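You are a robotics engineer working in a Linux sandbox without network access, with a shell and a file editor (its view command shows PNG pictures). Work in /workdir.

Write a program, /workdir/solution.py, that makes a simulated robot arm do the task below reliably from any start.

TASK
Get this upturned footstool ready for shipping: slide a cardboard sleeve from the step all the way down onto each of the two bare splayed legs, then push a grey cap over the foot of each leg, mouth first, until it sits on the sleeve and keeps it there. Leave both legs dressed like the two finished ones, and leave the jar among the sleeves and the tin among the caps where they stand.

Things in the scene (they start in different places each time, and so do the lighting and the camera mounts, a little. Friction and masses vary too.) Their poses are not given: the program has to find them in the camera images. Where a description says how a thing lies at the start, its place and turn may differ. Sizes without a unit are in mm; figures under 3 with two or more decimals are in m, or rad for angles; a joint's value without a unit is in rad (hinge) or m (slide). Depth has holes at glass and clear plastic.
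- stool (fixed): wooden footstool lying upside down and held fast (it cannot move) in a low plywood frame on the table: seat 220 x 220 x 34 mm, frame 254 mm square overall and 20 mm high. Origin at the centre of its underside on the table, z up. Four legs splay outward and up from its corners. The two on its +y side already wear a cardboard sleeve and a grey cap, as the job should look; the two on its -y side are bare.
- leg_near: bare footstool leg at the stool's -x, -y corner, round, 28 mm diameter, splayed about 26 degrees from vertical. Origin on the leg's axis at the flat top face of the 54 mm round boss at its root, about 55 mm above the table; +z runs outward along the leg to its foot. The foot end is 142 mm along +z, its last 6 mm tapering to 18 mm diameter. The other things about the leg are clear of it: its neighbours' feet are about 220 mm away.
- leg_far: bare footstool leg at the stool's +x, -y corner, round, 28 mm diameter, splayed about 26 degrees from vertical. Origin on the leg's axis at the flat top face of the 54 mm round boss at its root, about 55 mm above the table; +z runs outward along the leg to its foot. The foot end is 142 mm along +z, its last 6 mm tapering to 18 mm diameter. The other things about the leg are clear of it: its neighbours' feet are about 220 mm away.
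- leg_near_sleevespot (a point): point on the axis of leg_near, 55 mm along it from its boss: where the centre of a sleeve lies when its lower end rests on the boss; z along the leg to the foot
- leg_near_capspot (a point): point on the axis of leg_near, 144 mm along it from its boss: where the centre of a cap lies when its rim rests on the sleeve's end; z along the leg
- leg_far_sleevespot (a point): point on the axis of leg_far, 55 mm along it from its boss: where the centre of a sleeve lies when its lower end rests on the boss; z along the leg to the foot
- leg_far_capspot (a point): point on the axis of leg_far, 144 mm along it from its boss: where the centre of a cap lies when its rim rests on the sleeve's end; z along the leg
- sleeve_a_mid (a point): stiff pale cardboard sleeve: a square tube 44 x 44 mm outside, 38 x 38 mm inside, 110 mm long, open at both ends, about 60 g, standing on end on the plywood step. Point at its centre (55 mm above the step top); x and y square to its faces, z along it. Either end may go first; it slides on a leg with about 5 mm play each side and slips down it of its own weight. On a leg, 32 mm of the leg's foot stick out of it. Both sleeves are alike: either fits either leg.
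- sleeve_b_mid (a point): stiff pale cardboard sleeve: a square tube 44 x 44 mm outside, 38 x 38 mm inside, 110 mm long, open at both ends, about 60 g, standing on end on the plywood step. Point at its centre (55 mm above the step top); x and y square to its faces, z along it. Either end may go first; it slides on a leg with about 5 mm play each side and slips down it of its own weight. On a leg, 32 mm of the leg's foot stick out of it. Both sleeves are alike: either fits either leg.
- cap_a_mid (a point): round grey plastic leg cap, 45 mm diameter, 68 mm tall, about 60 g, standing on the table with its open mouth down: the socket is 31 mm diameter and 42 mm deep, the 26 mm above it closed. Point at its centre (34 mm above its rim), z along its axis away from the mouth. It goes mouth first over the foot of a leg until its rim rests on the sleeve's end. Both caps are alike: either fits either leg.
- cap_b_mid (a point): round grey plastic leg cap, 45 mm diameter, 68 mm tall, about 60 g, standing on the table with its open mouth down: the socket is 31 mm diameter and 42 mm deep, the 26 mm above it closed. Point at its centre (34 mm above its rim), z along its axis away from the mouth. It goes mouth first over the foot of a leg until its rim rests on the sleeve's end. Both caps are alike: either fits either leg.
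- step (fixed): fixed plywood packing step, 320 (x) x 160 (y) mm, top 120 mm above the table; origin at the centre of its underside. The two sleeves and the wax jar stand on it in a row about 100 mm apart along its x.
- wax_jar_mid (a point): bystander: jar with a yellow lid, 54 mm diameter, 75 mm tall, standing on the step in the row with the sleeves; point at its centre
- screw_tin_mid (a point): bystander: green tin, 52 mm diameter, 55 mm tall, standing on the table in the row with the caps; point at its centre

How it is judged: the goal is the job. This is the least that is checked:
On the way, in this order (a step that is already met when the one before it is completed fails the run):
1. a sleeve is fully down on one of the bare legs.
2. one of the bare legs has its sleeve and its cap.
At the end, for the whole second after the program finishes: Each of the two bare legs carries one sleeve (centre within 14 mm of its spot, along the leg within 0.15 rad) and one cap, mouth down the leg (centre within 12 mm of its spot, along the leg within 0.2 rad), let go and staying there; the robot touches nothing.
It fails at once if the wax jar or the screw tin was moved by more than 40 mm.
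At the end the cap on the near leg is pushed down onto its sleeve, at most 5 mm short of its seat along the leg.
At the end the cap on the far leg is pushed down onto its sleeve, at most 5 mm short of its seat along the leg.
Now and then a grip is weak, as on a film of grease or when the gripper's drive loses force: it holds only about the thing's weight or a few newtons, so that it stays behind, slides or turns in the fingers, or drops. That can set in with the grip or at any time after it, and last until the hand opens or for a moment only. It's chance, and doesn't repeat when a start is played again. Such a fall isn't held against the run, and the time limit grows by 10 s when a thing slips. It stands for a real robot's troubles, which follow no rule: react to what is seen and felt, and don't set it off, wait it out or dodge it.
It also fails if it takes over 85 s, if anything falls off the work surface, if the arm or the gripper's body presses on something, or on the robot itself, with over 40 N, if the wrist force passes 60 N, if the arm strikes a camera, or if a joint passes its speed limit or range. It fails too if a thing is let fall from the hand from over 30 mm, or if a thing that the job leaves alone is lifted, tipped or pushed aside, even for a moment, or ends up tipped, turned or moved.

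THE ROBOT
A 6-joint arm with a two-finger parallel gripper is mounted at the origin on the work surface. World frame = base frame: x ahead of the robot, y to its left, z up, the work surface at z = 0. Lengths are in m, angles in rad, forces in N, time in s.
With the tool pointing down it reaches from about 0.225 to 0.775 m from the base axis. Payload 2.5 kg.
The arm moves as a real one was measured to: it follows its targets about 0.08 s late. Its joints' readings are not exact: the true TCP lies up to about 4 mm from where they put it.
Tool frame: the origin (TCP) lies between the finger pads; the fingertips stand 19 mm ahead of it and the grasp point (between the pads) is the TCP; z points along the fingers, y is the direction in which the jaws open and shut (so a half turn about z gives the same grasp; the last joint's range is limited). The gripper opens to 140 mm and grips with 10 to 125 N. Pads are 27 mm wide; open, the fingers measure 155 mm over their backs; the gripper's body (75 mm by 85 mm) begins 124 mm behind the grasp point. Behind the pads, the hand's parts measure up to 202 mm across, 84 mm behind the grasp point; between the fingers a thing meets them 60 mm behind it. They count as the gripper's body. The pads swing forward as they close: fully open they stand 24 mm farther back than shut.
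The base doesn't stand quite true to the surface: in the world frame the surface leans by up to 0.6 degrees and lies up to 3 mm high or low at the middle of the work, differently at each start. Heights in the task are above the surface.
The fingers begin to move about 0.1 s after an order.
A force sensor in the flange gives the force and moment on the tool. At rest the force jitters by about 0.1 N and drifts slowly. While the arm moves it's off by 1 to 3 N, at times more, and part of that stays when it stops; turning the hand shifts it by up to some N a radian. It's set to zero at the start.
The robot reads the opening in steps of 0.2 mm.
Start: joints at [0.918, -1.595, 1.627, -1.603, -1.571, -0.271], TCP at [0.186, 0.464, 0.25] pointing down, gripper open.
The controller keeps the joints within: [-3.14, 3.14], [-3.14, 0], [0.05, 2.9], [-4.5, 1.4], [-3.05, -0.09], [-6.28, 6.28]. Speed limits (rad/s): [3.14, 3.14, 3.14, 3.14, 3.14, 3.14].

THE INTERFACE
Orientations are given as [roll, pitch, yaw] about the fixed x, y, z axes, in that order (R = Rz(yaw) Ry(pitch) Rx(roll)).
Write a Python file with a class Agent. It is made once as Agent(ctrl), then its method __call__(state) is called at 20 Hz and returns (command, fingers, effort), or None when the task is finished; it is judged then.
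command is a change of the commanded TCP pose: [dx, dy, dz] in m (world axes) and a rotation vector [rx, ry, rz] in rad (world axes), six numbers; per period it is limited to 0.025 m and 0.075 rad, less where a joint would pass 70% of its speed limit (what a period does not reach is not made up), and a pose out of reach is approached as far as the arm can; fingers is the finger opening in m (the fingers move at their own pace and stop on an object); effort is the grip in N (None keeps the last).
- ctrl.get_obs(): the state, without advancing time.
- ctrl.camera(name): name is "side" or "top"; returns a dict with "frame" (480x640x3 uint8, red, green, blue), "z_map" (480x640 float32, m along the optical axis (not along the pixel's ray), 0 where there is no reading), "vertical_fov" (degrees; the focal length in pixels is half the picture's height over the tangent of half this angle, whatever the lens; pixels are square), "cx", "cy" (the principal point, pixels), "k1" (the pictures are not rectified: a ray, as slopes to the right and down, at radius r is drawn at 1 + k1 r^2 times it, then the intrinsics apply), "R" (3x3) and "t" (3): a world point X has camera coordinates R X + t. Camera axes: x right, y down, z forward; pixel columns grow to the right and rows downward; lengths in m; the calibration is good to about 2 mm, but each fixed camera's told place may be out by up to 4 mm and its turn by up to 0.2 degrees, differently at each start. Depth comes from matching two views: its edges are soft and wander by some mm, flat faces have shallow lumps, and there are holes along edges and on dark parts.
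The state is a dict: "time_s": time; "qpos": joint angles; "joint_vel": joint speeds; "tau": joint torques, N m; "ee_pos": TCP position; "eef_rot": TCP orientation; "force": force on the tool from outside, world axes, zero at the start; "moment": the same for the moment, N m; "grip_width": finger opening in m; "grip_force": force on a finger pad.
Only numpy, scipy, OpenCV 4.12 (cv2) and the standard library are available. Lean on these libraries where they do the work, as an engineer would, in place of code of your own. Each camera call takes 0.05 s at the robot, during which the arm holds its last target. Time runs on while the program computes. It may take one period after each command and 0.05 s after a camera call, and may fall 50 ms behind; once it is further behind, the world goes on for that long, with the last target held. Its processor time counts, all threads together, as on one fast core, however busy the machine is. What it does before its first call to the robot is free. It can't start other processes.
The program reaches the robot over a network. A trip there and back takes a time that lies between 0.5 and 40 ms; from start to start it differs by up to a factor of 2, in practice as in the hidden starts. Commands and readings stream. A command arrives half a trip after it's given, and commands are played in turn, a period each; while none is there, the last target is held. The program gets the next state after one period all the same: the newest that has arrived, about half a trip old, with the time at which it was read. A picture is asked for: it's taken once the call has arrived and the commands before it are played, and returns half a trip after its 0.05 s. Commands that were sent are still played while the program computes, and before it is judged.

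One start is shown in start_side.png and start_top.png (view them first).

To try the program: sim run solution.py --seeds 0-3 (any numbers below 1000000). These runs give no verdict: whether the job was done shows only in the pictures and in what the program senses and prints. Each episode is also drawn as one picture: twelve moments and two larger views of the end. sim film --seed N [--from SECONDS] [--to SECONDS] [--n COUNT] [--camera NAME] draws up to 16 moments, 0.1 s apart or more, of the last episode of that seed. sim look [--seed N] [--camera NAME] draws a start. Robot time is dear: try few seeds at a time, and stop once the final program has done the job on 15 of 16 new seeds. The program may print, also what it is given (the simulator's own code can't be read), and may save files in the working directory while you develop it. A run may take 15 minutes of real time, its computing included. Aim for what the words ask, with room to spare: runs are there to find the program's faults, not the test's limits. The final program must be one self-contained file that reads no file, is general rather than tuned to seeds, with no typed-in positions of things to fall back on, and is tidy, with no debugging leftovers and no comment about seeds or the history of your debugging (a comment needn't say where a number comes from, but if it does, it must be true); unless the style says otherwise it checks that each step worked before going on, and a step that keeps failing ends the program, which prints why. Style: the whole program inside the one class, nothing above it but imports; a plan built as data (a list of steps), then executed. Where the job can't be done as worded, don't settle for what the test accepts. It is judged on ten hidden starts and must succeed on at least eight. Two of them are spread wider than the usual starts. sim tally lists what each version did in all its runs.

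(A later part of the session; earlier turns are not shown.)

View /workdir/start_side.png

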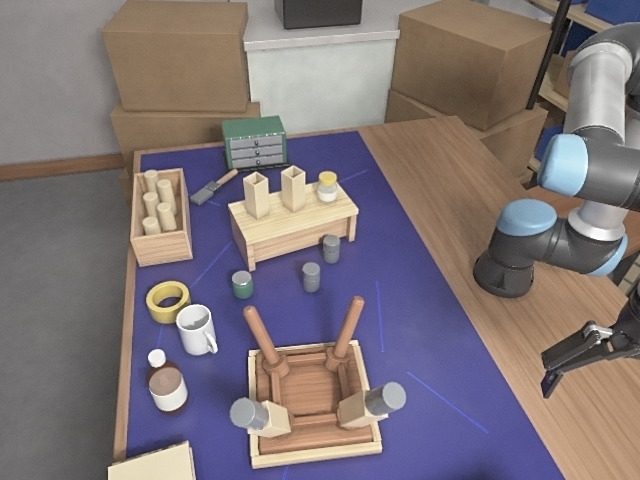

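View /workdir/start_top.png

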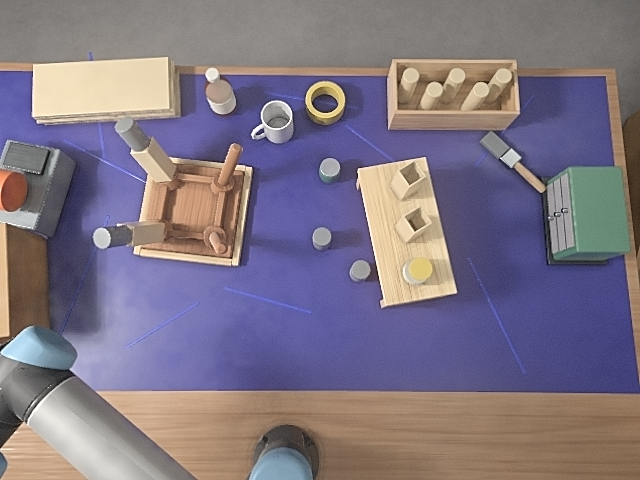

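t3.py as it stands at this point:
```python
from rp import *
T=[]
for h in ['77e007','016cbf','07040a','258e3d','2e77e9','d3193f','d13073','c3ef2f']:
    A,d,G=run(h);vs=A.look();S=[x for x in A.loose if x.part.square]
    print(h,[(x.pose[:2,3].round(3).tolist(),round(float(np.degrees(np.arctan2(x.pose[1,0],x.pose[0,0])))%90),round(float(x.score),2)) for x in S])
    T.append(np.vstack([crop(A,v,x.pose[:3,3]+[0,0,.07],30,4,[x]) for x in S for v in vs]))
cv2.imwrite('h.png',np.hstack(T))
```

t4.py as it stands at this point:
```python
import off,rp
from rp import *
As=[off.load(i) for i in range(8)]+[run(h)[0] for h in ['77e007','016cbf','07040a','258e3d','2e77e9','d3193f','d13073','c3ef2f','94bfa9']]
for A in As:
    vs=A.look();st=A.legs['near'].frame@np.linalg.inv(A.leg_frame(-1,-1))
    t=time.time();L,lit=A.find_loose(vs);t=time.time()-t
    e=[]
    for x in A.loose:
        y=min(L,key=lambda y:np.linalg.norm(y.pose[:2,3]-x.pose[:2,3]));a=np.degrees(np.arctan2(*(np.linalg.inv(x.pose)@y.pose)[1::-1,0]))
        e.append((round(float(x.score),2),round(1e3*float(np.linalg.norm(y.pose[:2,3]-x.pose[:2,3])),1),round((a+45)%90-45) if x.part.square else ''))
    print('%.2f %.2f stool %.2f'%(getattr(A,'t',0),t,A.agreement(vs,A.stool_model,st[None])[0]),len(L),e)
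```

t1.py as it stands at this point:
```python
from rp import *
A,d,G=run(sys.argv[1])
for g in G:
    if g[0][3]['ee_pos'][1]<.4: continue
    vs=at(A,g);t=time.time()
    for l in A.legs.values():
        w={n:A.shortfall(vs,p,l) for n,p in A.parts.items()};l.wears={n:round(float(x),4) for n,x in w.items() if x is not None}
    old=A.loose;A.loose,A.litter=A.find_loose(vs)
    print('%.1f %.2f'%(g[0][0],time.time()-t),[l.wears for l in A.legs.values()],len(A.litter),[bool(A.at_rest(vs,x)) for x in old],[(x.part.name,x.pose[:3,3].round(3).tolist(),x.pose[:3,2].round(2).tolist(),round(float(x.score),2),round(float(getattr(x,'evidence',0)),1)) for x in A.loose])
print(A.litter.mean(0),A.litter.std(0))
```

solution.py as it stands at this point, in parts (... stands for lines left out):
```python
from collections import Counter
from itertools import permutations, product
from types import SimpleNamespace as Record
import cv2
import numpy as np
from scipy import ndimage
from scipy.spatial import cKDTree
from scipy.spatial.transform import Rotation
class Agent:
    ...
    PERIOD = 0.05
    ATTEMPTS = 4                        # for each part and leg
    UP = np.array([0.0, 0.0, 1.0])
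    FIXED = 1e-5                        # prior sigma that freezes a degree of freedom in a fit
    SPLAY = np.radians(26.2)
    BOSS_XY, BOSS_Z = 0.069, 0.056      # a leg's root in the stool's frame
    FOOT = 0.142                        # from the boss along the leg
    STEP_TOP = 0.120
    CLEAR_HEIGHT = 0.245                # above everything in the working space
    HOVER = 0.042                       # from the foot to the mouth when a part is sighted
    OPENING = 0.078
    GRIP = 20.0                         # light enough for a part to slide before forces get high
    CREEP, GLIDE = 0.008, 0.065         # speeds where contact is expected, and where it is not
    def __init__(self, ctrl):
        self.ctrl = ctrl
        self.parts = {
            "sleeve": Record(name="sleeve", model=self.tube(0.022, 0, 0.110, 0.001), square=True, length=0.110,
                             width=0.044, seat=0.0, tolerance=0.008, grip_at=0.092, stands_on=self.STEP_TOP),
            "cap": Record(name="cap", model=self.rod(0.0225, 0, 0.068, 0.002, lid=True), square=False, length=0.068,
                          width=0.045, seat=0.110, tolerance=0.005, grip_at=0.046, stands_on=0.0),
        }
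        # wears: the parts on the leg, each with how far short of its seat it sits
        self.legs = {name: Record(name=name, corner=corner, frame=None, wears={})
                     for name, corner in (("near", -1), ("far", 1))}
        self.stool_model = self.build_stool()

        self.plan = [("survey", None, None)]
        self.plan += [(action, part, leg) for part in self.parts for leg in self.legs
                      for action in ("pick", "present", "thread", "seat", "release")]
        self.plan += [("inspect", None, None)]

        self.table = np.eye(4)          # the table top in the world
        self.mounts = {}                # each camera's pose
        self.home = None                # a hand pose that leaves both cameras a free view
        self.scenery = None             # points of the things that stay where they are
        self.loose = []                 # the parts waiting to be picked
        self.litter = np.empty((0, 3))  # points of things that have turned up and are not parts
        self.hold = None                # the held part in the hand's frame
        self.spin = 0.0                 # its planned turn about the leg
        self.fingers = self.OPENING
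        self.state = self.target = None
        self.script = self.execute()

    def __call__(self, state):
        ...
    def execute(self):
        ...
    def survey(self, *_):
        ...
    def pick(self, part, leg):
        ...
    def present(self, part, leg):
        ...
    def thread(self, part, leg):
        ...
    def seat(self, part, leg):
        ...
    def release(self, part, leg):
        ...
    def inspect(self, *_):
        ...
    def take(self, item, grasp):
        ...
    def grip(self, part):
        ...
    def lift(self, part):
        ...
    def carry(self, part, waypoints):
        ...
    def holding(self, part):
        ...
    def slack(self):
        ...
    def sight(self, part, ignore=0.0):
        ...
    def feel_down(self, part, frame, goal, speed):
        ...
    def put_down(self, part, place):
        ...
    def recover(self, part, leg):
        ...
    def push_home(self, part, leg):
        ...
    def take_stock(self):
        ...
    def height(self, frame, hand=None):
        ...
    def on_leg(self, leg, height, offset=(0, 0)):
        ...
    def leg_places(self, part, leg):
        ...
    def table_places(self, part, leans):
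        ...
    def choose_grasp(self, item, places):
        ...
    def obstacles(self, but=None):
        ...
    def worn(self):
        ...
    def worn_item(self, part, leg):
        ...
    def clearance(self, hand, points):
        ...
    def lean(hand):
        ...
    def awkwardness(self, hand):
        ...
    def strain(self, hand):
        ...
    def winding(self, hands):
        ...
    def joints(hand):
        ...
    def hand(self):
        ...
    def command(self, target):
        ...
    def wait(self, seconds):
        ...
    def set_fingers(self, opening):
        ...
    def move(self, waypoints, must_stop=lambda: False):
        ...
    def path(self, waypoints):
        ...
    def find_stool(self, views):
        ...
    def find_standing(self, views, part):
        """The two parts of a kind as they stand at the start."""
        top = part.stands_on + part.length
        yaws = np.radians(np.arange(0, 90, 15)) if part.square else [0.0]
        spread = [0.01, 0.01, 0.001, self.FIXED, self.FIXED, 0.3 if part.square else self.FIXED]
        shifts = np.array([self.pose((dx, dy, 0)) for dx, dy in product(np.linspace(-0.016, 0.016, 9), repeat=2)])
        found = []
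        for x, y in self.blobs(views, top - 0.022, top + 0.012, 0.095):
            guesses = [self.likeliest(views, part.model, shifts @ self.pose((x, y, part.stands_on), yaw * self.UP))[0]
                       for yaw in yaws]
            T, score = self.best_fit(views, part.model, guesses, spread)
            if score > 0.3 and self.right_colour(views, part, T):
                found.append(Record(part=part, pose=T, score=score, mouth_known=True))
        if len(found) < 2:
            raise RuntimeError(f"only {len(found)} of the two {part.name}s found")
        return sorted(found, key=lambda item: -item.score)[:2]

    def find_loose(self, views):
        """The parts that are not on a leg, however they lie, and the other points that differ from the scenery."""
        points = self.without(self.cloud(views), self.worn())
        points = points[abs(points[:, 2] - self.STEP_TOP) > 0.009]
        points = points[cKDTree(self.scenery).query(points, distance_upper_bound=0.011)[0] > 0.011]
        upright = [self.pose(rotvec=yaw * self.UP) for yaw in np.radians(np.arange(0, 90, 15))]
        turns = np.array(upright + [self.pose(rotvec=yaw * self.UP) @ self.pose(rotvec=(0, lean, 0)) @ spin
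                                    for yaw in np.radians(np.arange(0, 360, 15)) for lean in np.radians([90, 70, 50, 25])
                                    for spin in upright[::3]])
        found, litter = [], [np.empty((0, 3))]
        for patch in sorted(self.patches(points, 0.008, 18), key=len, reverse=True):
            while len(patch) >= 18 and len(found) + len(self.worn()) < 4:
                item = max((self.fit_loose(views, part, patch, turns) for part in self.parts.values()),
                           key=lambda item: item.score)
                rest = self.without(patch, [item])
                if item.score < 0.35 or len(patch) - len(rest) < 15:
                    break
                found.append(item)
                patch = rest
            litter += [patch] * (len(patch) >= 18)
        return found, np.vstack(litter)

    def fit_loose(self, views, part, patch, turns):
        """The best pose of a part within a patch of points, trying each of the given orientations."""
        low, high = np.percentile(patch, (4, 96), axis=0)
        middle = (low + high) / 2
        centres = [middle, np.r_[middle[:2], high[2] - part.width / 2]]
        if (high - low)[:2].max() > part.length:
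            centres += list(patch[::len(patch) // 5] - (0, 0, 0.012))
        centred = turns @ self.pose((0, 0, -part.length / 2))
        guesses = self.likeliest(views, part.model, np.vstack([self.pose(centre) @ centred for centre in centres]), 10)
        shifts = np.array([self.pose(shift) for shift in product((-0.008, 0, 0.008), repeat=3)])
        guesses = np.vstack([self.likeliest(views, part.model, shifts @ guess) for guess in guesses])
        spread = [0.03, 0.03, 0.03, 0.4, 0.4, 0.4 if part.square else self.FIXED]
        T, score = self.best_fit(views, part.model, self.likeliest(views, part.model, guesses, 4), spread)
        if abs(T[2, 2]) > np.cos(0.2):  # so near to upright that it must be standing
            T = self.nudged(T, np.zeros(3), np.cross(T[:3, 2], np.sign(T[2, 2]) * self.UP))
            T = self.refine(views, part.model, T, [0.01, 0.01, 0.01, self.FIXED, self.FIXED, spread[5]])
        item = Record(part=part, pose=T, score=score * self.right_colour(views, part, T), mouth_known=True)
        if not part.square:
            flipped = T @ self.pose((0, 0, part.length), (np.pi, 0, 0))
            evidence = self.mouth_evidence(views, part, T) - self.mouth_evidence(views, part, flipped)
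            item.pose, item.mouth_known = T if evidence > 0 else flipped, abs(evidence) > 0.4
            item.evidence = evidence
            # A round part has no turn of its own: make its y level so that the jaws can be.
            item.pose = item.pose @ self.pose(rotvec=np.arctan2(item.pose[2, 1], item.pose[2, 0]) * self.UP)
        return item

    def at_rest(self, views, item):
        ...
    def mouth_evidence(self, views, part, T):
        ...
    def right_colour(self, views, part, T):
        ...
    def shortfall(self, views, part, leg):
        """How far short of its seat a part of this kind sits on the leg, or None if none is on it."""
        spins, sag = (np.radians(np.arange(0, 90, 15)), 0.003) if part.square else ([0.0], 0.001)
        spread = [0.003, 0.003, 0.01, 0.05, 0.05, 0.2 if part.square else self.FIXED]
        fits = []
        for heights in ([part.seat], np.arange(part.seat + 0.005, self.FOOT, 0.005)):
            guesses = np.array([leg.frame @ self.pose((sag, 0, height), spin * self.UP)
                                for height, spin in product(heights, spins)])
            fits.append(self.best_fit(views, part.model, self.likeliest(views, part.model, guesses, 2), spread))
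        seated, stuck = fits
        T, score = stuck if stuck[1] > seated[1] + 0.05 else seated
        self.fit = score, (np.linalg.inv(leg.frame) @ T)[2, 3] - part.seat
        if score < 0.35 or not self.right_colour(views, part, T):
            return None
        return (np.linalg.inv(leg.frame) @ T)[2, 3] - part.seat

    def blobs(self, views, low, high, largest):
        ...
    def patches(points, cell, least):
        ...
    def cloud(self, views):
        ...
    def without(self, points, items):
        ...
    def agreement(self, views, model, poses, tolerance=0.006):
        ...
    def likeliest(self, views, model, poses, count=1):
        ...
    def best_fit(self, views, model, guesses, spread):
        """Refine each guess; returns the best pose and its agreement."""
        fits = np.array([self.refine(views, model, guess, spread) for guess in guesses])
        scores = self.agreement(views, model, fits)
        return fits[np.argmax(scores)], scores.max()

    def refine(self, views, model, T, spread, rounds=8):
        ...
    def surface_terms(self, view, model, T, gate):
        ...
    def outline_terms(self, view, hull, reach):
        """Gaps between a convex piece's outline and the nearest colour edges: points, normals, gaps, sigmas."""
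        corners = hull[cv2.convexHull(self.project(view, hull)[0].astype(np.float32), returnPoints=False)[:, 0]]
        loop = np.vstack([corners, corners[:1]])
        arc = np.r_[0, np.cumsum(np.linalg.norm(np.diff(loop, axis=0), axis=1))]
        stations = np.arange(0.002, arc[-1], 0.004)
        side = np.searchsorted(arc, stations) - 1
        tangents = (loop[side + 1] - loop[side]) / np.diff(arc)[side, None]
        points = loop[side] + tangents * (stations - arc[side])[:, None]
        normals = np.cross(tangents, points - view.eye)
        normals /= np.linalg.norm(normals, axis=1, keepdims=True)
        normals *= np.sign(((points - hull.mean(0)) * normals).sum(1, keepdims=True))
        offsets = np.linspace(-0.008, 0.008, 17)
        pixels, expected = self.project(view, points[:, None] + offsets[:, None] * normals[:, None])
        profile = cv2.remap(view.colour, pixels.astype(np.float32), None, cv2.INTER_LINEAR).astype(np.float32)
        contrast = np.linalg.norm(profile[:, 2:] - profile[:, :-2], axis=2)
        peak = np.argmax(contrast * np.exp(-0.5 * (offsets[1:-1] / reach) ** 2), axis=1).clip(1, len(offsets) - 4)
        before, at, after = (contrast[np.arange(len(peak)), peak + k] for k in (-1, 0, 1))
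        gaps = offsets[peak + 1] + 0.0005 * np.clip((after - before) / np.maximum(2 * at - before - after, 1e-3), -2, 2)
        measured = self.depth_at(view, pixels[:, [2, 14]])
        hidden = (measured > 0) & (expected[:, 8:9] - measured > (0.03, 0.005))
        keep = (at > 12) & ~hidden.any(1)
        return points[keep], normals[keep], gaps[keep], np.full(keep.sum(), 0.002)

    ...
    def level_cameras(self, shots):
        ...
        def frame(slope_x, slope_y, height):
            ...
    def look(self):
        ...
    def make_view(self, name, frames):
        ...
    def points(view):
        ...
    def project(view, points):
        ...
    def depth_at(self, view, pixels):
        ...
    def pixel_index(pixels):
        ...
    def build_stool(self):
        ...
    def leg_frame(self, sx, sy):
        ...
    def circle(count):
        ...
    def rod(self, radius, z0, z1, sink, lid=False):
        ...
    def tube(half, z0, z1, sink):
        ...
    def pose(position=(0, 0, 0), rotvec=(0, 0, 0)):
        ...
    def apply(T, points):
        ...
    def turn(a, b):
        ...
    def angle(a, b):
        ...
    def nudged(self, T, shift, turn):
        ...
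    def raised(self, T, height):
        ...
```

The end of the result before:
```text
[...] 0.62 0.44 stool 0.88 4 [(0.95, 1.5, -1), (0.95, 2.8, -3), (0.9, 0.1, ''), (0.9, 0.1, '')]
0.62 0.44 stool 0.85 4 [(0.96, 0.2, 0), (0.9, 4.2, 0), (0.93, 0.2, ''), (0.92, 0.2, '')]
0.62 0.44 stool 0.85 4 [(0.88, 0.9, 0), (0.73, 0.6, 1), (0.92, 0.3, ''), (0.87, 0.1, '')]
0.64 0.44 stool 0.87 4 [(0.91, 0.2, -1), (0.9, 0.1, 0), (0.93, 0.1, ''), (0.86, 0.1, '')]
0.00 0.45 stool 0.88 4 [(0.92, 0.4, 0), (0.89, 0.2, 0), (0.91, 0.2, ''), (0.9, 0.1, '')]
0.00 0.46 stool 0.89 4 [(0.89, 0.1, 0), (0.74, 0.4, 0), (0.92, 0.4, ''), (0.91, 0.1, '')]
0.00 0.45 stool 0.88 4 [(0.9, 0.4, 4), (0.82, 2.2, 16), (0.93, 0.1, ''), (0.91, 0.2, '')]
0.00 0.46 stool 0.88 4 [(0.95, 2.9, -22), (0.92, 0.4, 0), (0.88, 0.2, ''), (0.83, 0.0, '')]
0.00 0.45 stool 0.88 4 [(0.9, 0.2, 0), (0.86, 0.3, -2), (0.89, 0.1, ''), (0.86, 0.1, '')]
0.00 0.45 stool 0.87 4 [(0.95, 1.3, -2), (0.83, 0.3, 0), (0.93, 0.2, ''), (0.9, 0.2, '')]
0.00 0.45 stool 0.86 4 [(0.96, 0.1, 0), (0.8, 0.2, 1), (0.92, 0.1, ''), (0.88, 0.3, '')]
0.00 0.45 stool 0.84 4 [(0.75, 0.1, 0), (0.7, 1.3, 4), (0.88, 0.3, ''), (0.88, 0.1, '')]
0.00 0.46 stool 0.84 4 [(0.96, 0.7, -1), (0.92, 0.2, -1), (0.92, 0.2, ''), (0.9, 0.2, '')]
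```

```bash
cd /workdir; python3 - <<'E'
s=open('solution.py').read()
def sub(a,b):
    global s
    assert a in s,a
    s=s.replace(a,b)
sub('''        """Refine each guess; returns the best pose and its agreement."""
        fits = np.array([self.refine(views, model, guess, spread) for guess in guesses])
        scores = self.agreement(views, model, fits)
        return fits[np.argmax(scores)], scores.max()
''','''        """Refine each guess; returns the pose that depth and outlines bear out best, and its agreement."""
        fits = np.array([self.refine(views, model, guess, spread) for guess in guesses])
        scores = self.agreement(views, model, fits)
        best = np.argmax(scores + [2 * self.outline_support(views, model, fit) for fit in fits])
        return fits[best], scores[best]

    def outline_support(self, views, model, T):
        """The share of the model's outline that lies on colour edges."""
        terms = [self.outline_terms(view, self.apply(T, hull), 0.002) for view in views for hull in model.hulls]
        _, _, gaps, sigma = (np.concatenate(column) for column in zip(*terms))
        return np.mean(np.isfinite(sigma) * np.exp(-0.5 * (gaps / 0.0015) ** 2))
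''')
sub('''        keep = (at > 12) & ~hidden.any(1)
        return points[keep], normals[keep], gaps[keep], np.full(keep.sum(), 0.002)''','''        return points, normals, gaps, np.where((at > 12) & ~hidden.any(1), 0.002, np.inf)''')
sub('''            T = self.nudged(T, np.zeros(3), np.cross(T[:3, 2], np.sign(T[2, 2]) * self.UP))
            T = self.refine(views, part.model, T, [0.01, 0.01, 0.01, self.FIXED, self.FIXED, spread[5]])
''','''            T = self.nudged(T, np.zeros(3), np.cross(T[:3, 2], np.sign(T[2, 2]) * self.UP))
            spread[3:5] = self.FIXED, self.FIXED
        T, score = self.best_fit(views, part.model, [T @ spin for spin in part.spins], spread)
''')
sub('''        yaws = np.radians(np.arange(0, 90, 15)) if part.square else [0.0]
''','')
sub('''shifts @ self.pose((x, y, part.stands_on), yaw * self.UP))[0]
                       for yaw in yaws]''','''shifts @ self.pose((x, y, part.stands_on)) @ spin)[0]
                       for spin in part.spins]''')
sub('''        spins, sag = (np.radians(np.arange(0, 90, 15)), 0.003) if part.square else ([0.0], 0.001)
''','''        sag = 0.003 if part.square else 0.001
''')
sub('''leg.frame @ self.pose((sag, 0, height), spin * self.UP)
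                                for height, spin in product(heights, spins)])''','''leg.frame @ self.pose((sag, 0, height)) @ spin
                                for height, spin in product(heights, part.spins)])''')
sub('''        upright = [self.pose(rotvec=yaw * self.UP) for yaw in np.radians(np.arange(0, 90, 15))]
''','''        upright = self.parts["sleeve"].spins
''')
sub('''stands_on=self.STEP_TOP),''','''stands_on=self.STEP_TOP,
                             spins=[self.pose(rotvec=turn * self.UP) for turn in np.radians(np.arange(0, 90, 15))]),''')
sub('''stands_on=0.0),''','''stands_on=0.0, spins=[np.eye(4)]),''')
open('solution.py','w').write(s)
E
OMP_NUM_THREADS=1 python3 t3.py; OMP_NUM_THREADS=1 python3 t4.py; OMP_NUM_THREADS=1 python3 t1.py 72a447 | cut -c1-200 | sed -n '1,10p'
```

View /workdir/h.png

```text
77e007 [([0.414, -0.378], 64, 0.92), ([0.615, -0.37], 0, 0.89)]
016cbf [([0.635, -0.307], 86, 0.89), ([0.433, -0.32], 31, 0.74)]
07040a [([0.573, -0.28], 89, 0.88), ([0.378, -0.26], 18, 0.72)]
258e3d [([0.533, -0.296], 2, 0.95), ([0.439, -0.301], 8, 0.81)]
2e77e9 [([0.62, -0.299], 12, 0.89), ([0.437, -0.258], 77, 0.83)]
d3193f [([0.622, -0.291], 19, 0.93), ([0.521, -0.32], 18, 0.83)]
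d13073 [([0.62, -0.34], 10, 0.96), ([0.527, -0.36], 29, 0.8)]
c3ef2f [([0.51, -0.33], 63, 0.75), ([0.414, -0.354], 10, 0.69)]
0.66 0.63 stool 0.85 4 [(0.89, 0.3, 0), (0.88, 0.4, 0), (0.91, 0.0, ''), (0.77, 0.3, '')]
0.64 0.63 stool 0.89 4 [(0.93, 0.1, 0), (0.86, 0.7, -1), (0.88, 0.3, ''), (0.87, 0.1, '')]
0.66 0.63 stool 0.86 4 [(0.84, 0.1, 2), (0.82, 0.6, 1), (0.94, 0.1, ''), (0.93, 0.2, '')]
0.69 0.62 stool 0.87 4 [(0.94, 0.7, 2), (0.9, 0.4, 0), (0.93, 0.1, ''), (0.89, 0.1, '')]
0.67 0.64 stool 0.88 4 [(0.93, 0.5, 3), (0.84, 0.2, 0), (0.9, 0.0, ''), (0.9, 0.1, '')]
0.66 0.64 stool 0.85 4 [(0.96, 0.1, 0), (0.9, 0.2, 0), (0.93, 0.2, ''), (0.92, 0.2, '')]
0.66 0.63 stool 0.85 4 [(0.83, 0.5, 0), (0.72, 0.5, 1), (0.92, 0.3, ''), (0.87, 0.1, '')]
0.65 0.64 stool 0.87 4 [(0.91, 0.2, -1), (0.89, 0.1, 0), (0.93, 0.1, ''), (0.86, 0.1, '')]
0.00 0.65 stool 0.88 4 [(0.92, 0.4, 0), (0.89, 0.4, -2), (0.91, 0.1, ''), (0.9, 0.3, '')]
0.00 0.63 stool 0.89 4 [(0.89, 0.1, 0), (0.74, 1.2, 2), (0.92, 0.3, ''), (0.91, 0.2, '')]
0.00 0.65 stool 0.88 4 [(0.88, 0.1, 0), (0.72, 3.6, -7), (0.93, 0.1, ''), (0.9, 0.3, '')]
0.00 0.64 stool 0.88 4 [(0.95, 0.3, 1), (0.81, 2.5, -9), (0.88, 0.1, ''), (0.83, 0.1, '')]
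0.00 0.64 stool 0.88 4 [(0.89, 0.1, 0), (0.83, 0.2, 0), (0.89, 0.1, ''), (0.86, 0.2, '')]
0.00 0.64 stool 0.87 4 [(0.93, 0.4, 0), (0.83, 0.3, -1), (0.93, 0.2, ''), (0.9, 0.1, '')]
0.00 0.66 stool 0.86 4 [(0.96, 0.2, 0), (0.8, 0.1, 0), (0.92, 0.1, ''), (0.88, 0.2, '')]
0.00 0.65 stool 0.84 4 [(0.75, 0.1, 0), (0.69, 1.4, 3), (0.88, 0.3, ''), (0.88, 0.1, '')]
0.00 0.66 stool 0.85 4 [(0.95, 2.7, 10), (0.92, 0.3, -1), (0.92, 0.3, ''), (0.9, 0.1, '')]
8.0 0.81 [{}, {}] 45 [True, False, True, True] [('sleeve', [0.536, -0.369, 0.122], [-0.0, 0.0, 1.0], 0.9, 0.0), ('sleeve', [0.335, 0.036, 0.025], [-0.94, 0.34, 0.0], 0.83, 0.0), ('cap', [0.564, -0.033
9.1 0.81 [{}, {}] 47 [True, True, True, True] [('sleeve', [0.536, -0.369, 0.122], [-0.0, 0.0, 1.0], 0.93, 0.0), ('sleeve', [0.334, 0.035, 0.023], [-0.94, 0.35, 0.01], 0.91, 0.0), ('cap', [0.463, -0.05
10.0 0.82 [{}, {}] 49 [True, True, True, True] [('sleeve', [0.232, 0.074, 0.026], [0.94, -0.34, -0.0], 0.81, 0.0), ('sleeve', [0.536, -0.369, 0.122], [-0.0, 0.0, 1.0], 0.93, 0.0), ('cap', [0.564, -0.0
11.1 0.78 [{}, {}] 45 [True, True, True, True] [('sleeve', [0.536, -0.369, 0.122], [-0.0, 0.0, 1.0], 0.9, 0.0), ('sleeve', [0.232, 0.074, 0.026], [0.94, -0.34, -0.0], 0.82, 0.0), ('cap', [0.564, -0.03
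12.0 0.77 [{}, {}] 45 [True, True, True, True] [('sleeve', [0.536, -0.369, 0.122], [-0.0, 0.0, 1.0], 0.86, 0.0), ('sleeve', [0.334, 0.035, 0.023], [-0.94, 0.35, 0.01], 0.9, 0.0), ('cap', [0.463, -0.05
13.0 0.78 [{}, {}] 56 [True, True, True, True] [('sleeve', [0.536, -0.369, 0.122], [-0.0, 0.0, 1.0], 0.89, 0.0), ('sleeve', [0.335, 0.036, 0.025], [-0.94, 0.34, 0.0], 0.8, 0.0), ('cap', [0.564, -0.033
13.9 0.77 [{}, {}] 44 [True, True, True, True] [('sleeve', [0.536, -0.368, 0.122], [-0.0, 0.0, 1.0], 0.93, 0.0), ('sleeve', [0.334, 0.035, 0.024], [-0.94, 0.35, 0.01], 0.91, 0.0), ('cap', [0.564, -0.0
14.9 0.78 [{}, {}] 50 [True, True, True, True] [('sleeve', [0.536, -0.368, 0.122], [-0.0, 0.0, 1.0], 0.91, 0.0), ('sleeve', [0.232, 0.074, 0.026], [0.94, -0.34, -0.0], 0.81, 0.0), ('cap', [0.564, -0.0
67.5 0.30 [{'sleeve': 0.0015, 'cap': 0.0006}, {'sleeve': 0.0013}] 50 [False, False, False, False] [('cap', [0.313, -0.016, 0.026], [0.71, -0.71, -0.01], 0.72, -1.3)]
68.5 0.30 [{'sleeve': 0.0014, 'cap': 0.0001}, {'sleeve': 0.0013}] 45 [True] [('cap', [0.312, -0.017, 0.023], [0.71, -0.7, -0.01], 0.77, 1.3)]
```

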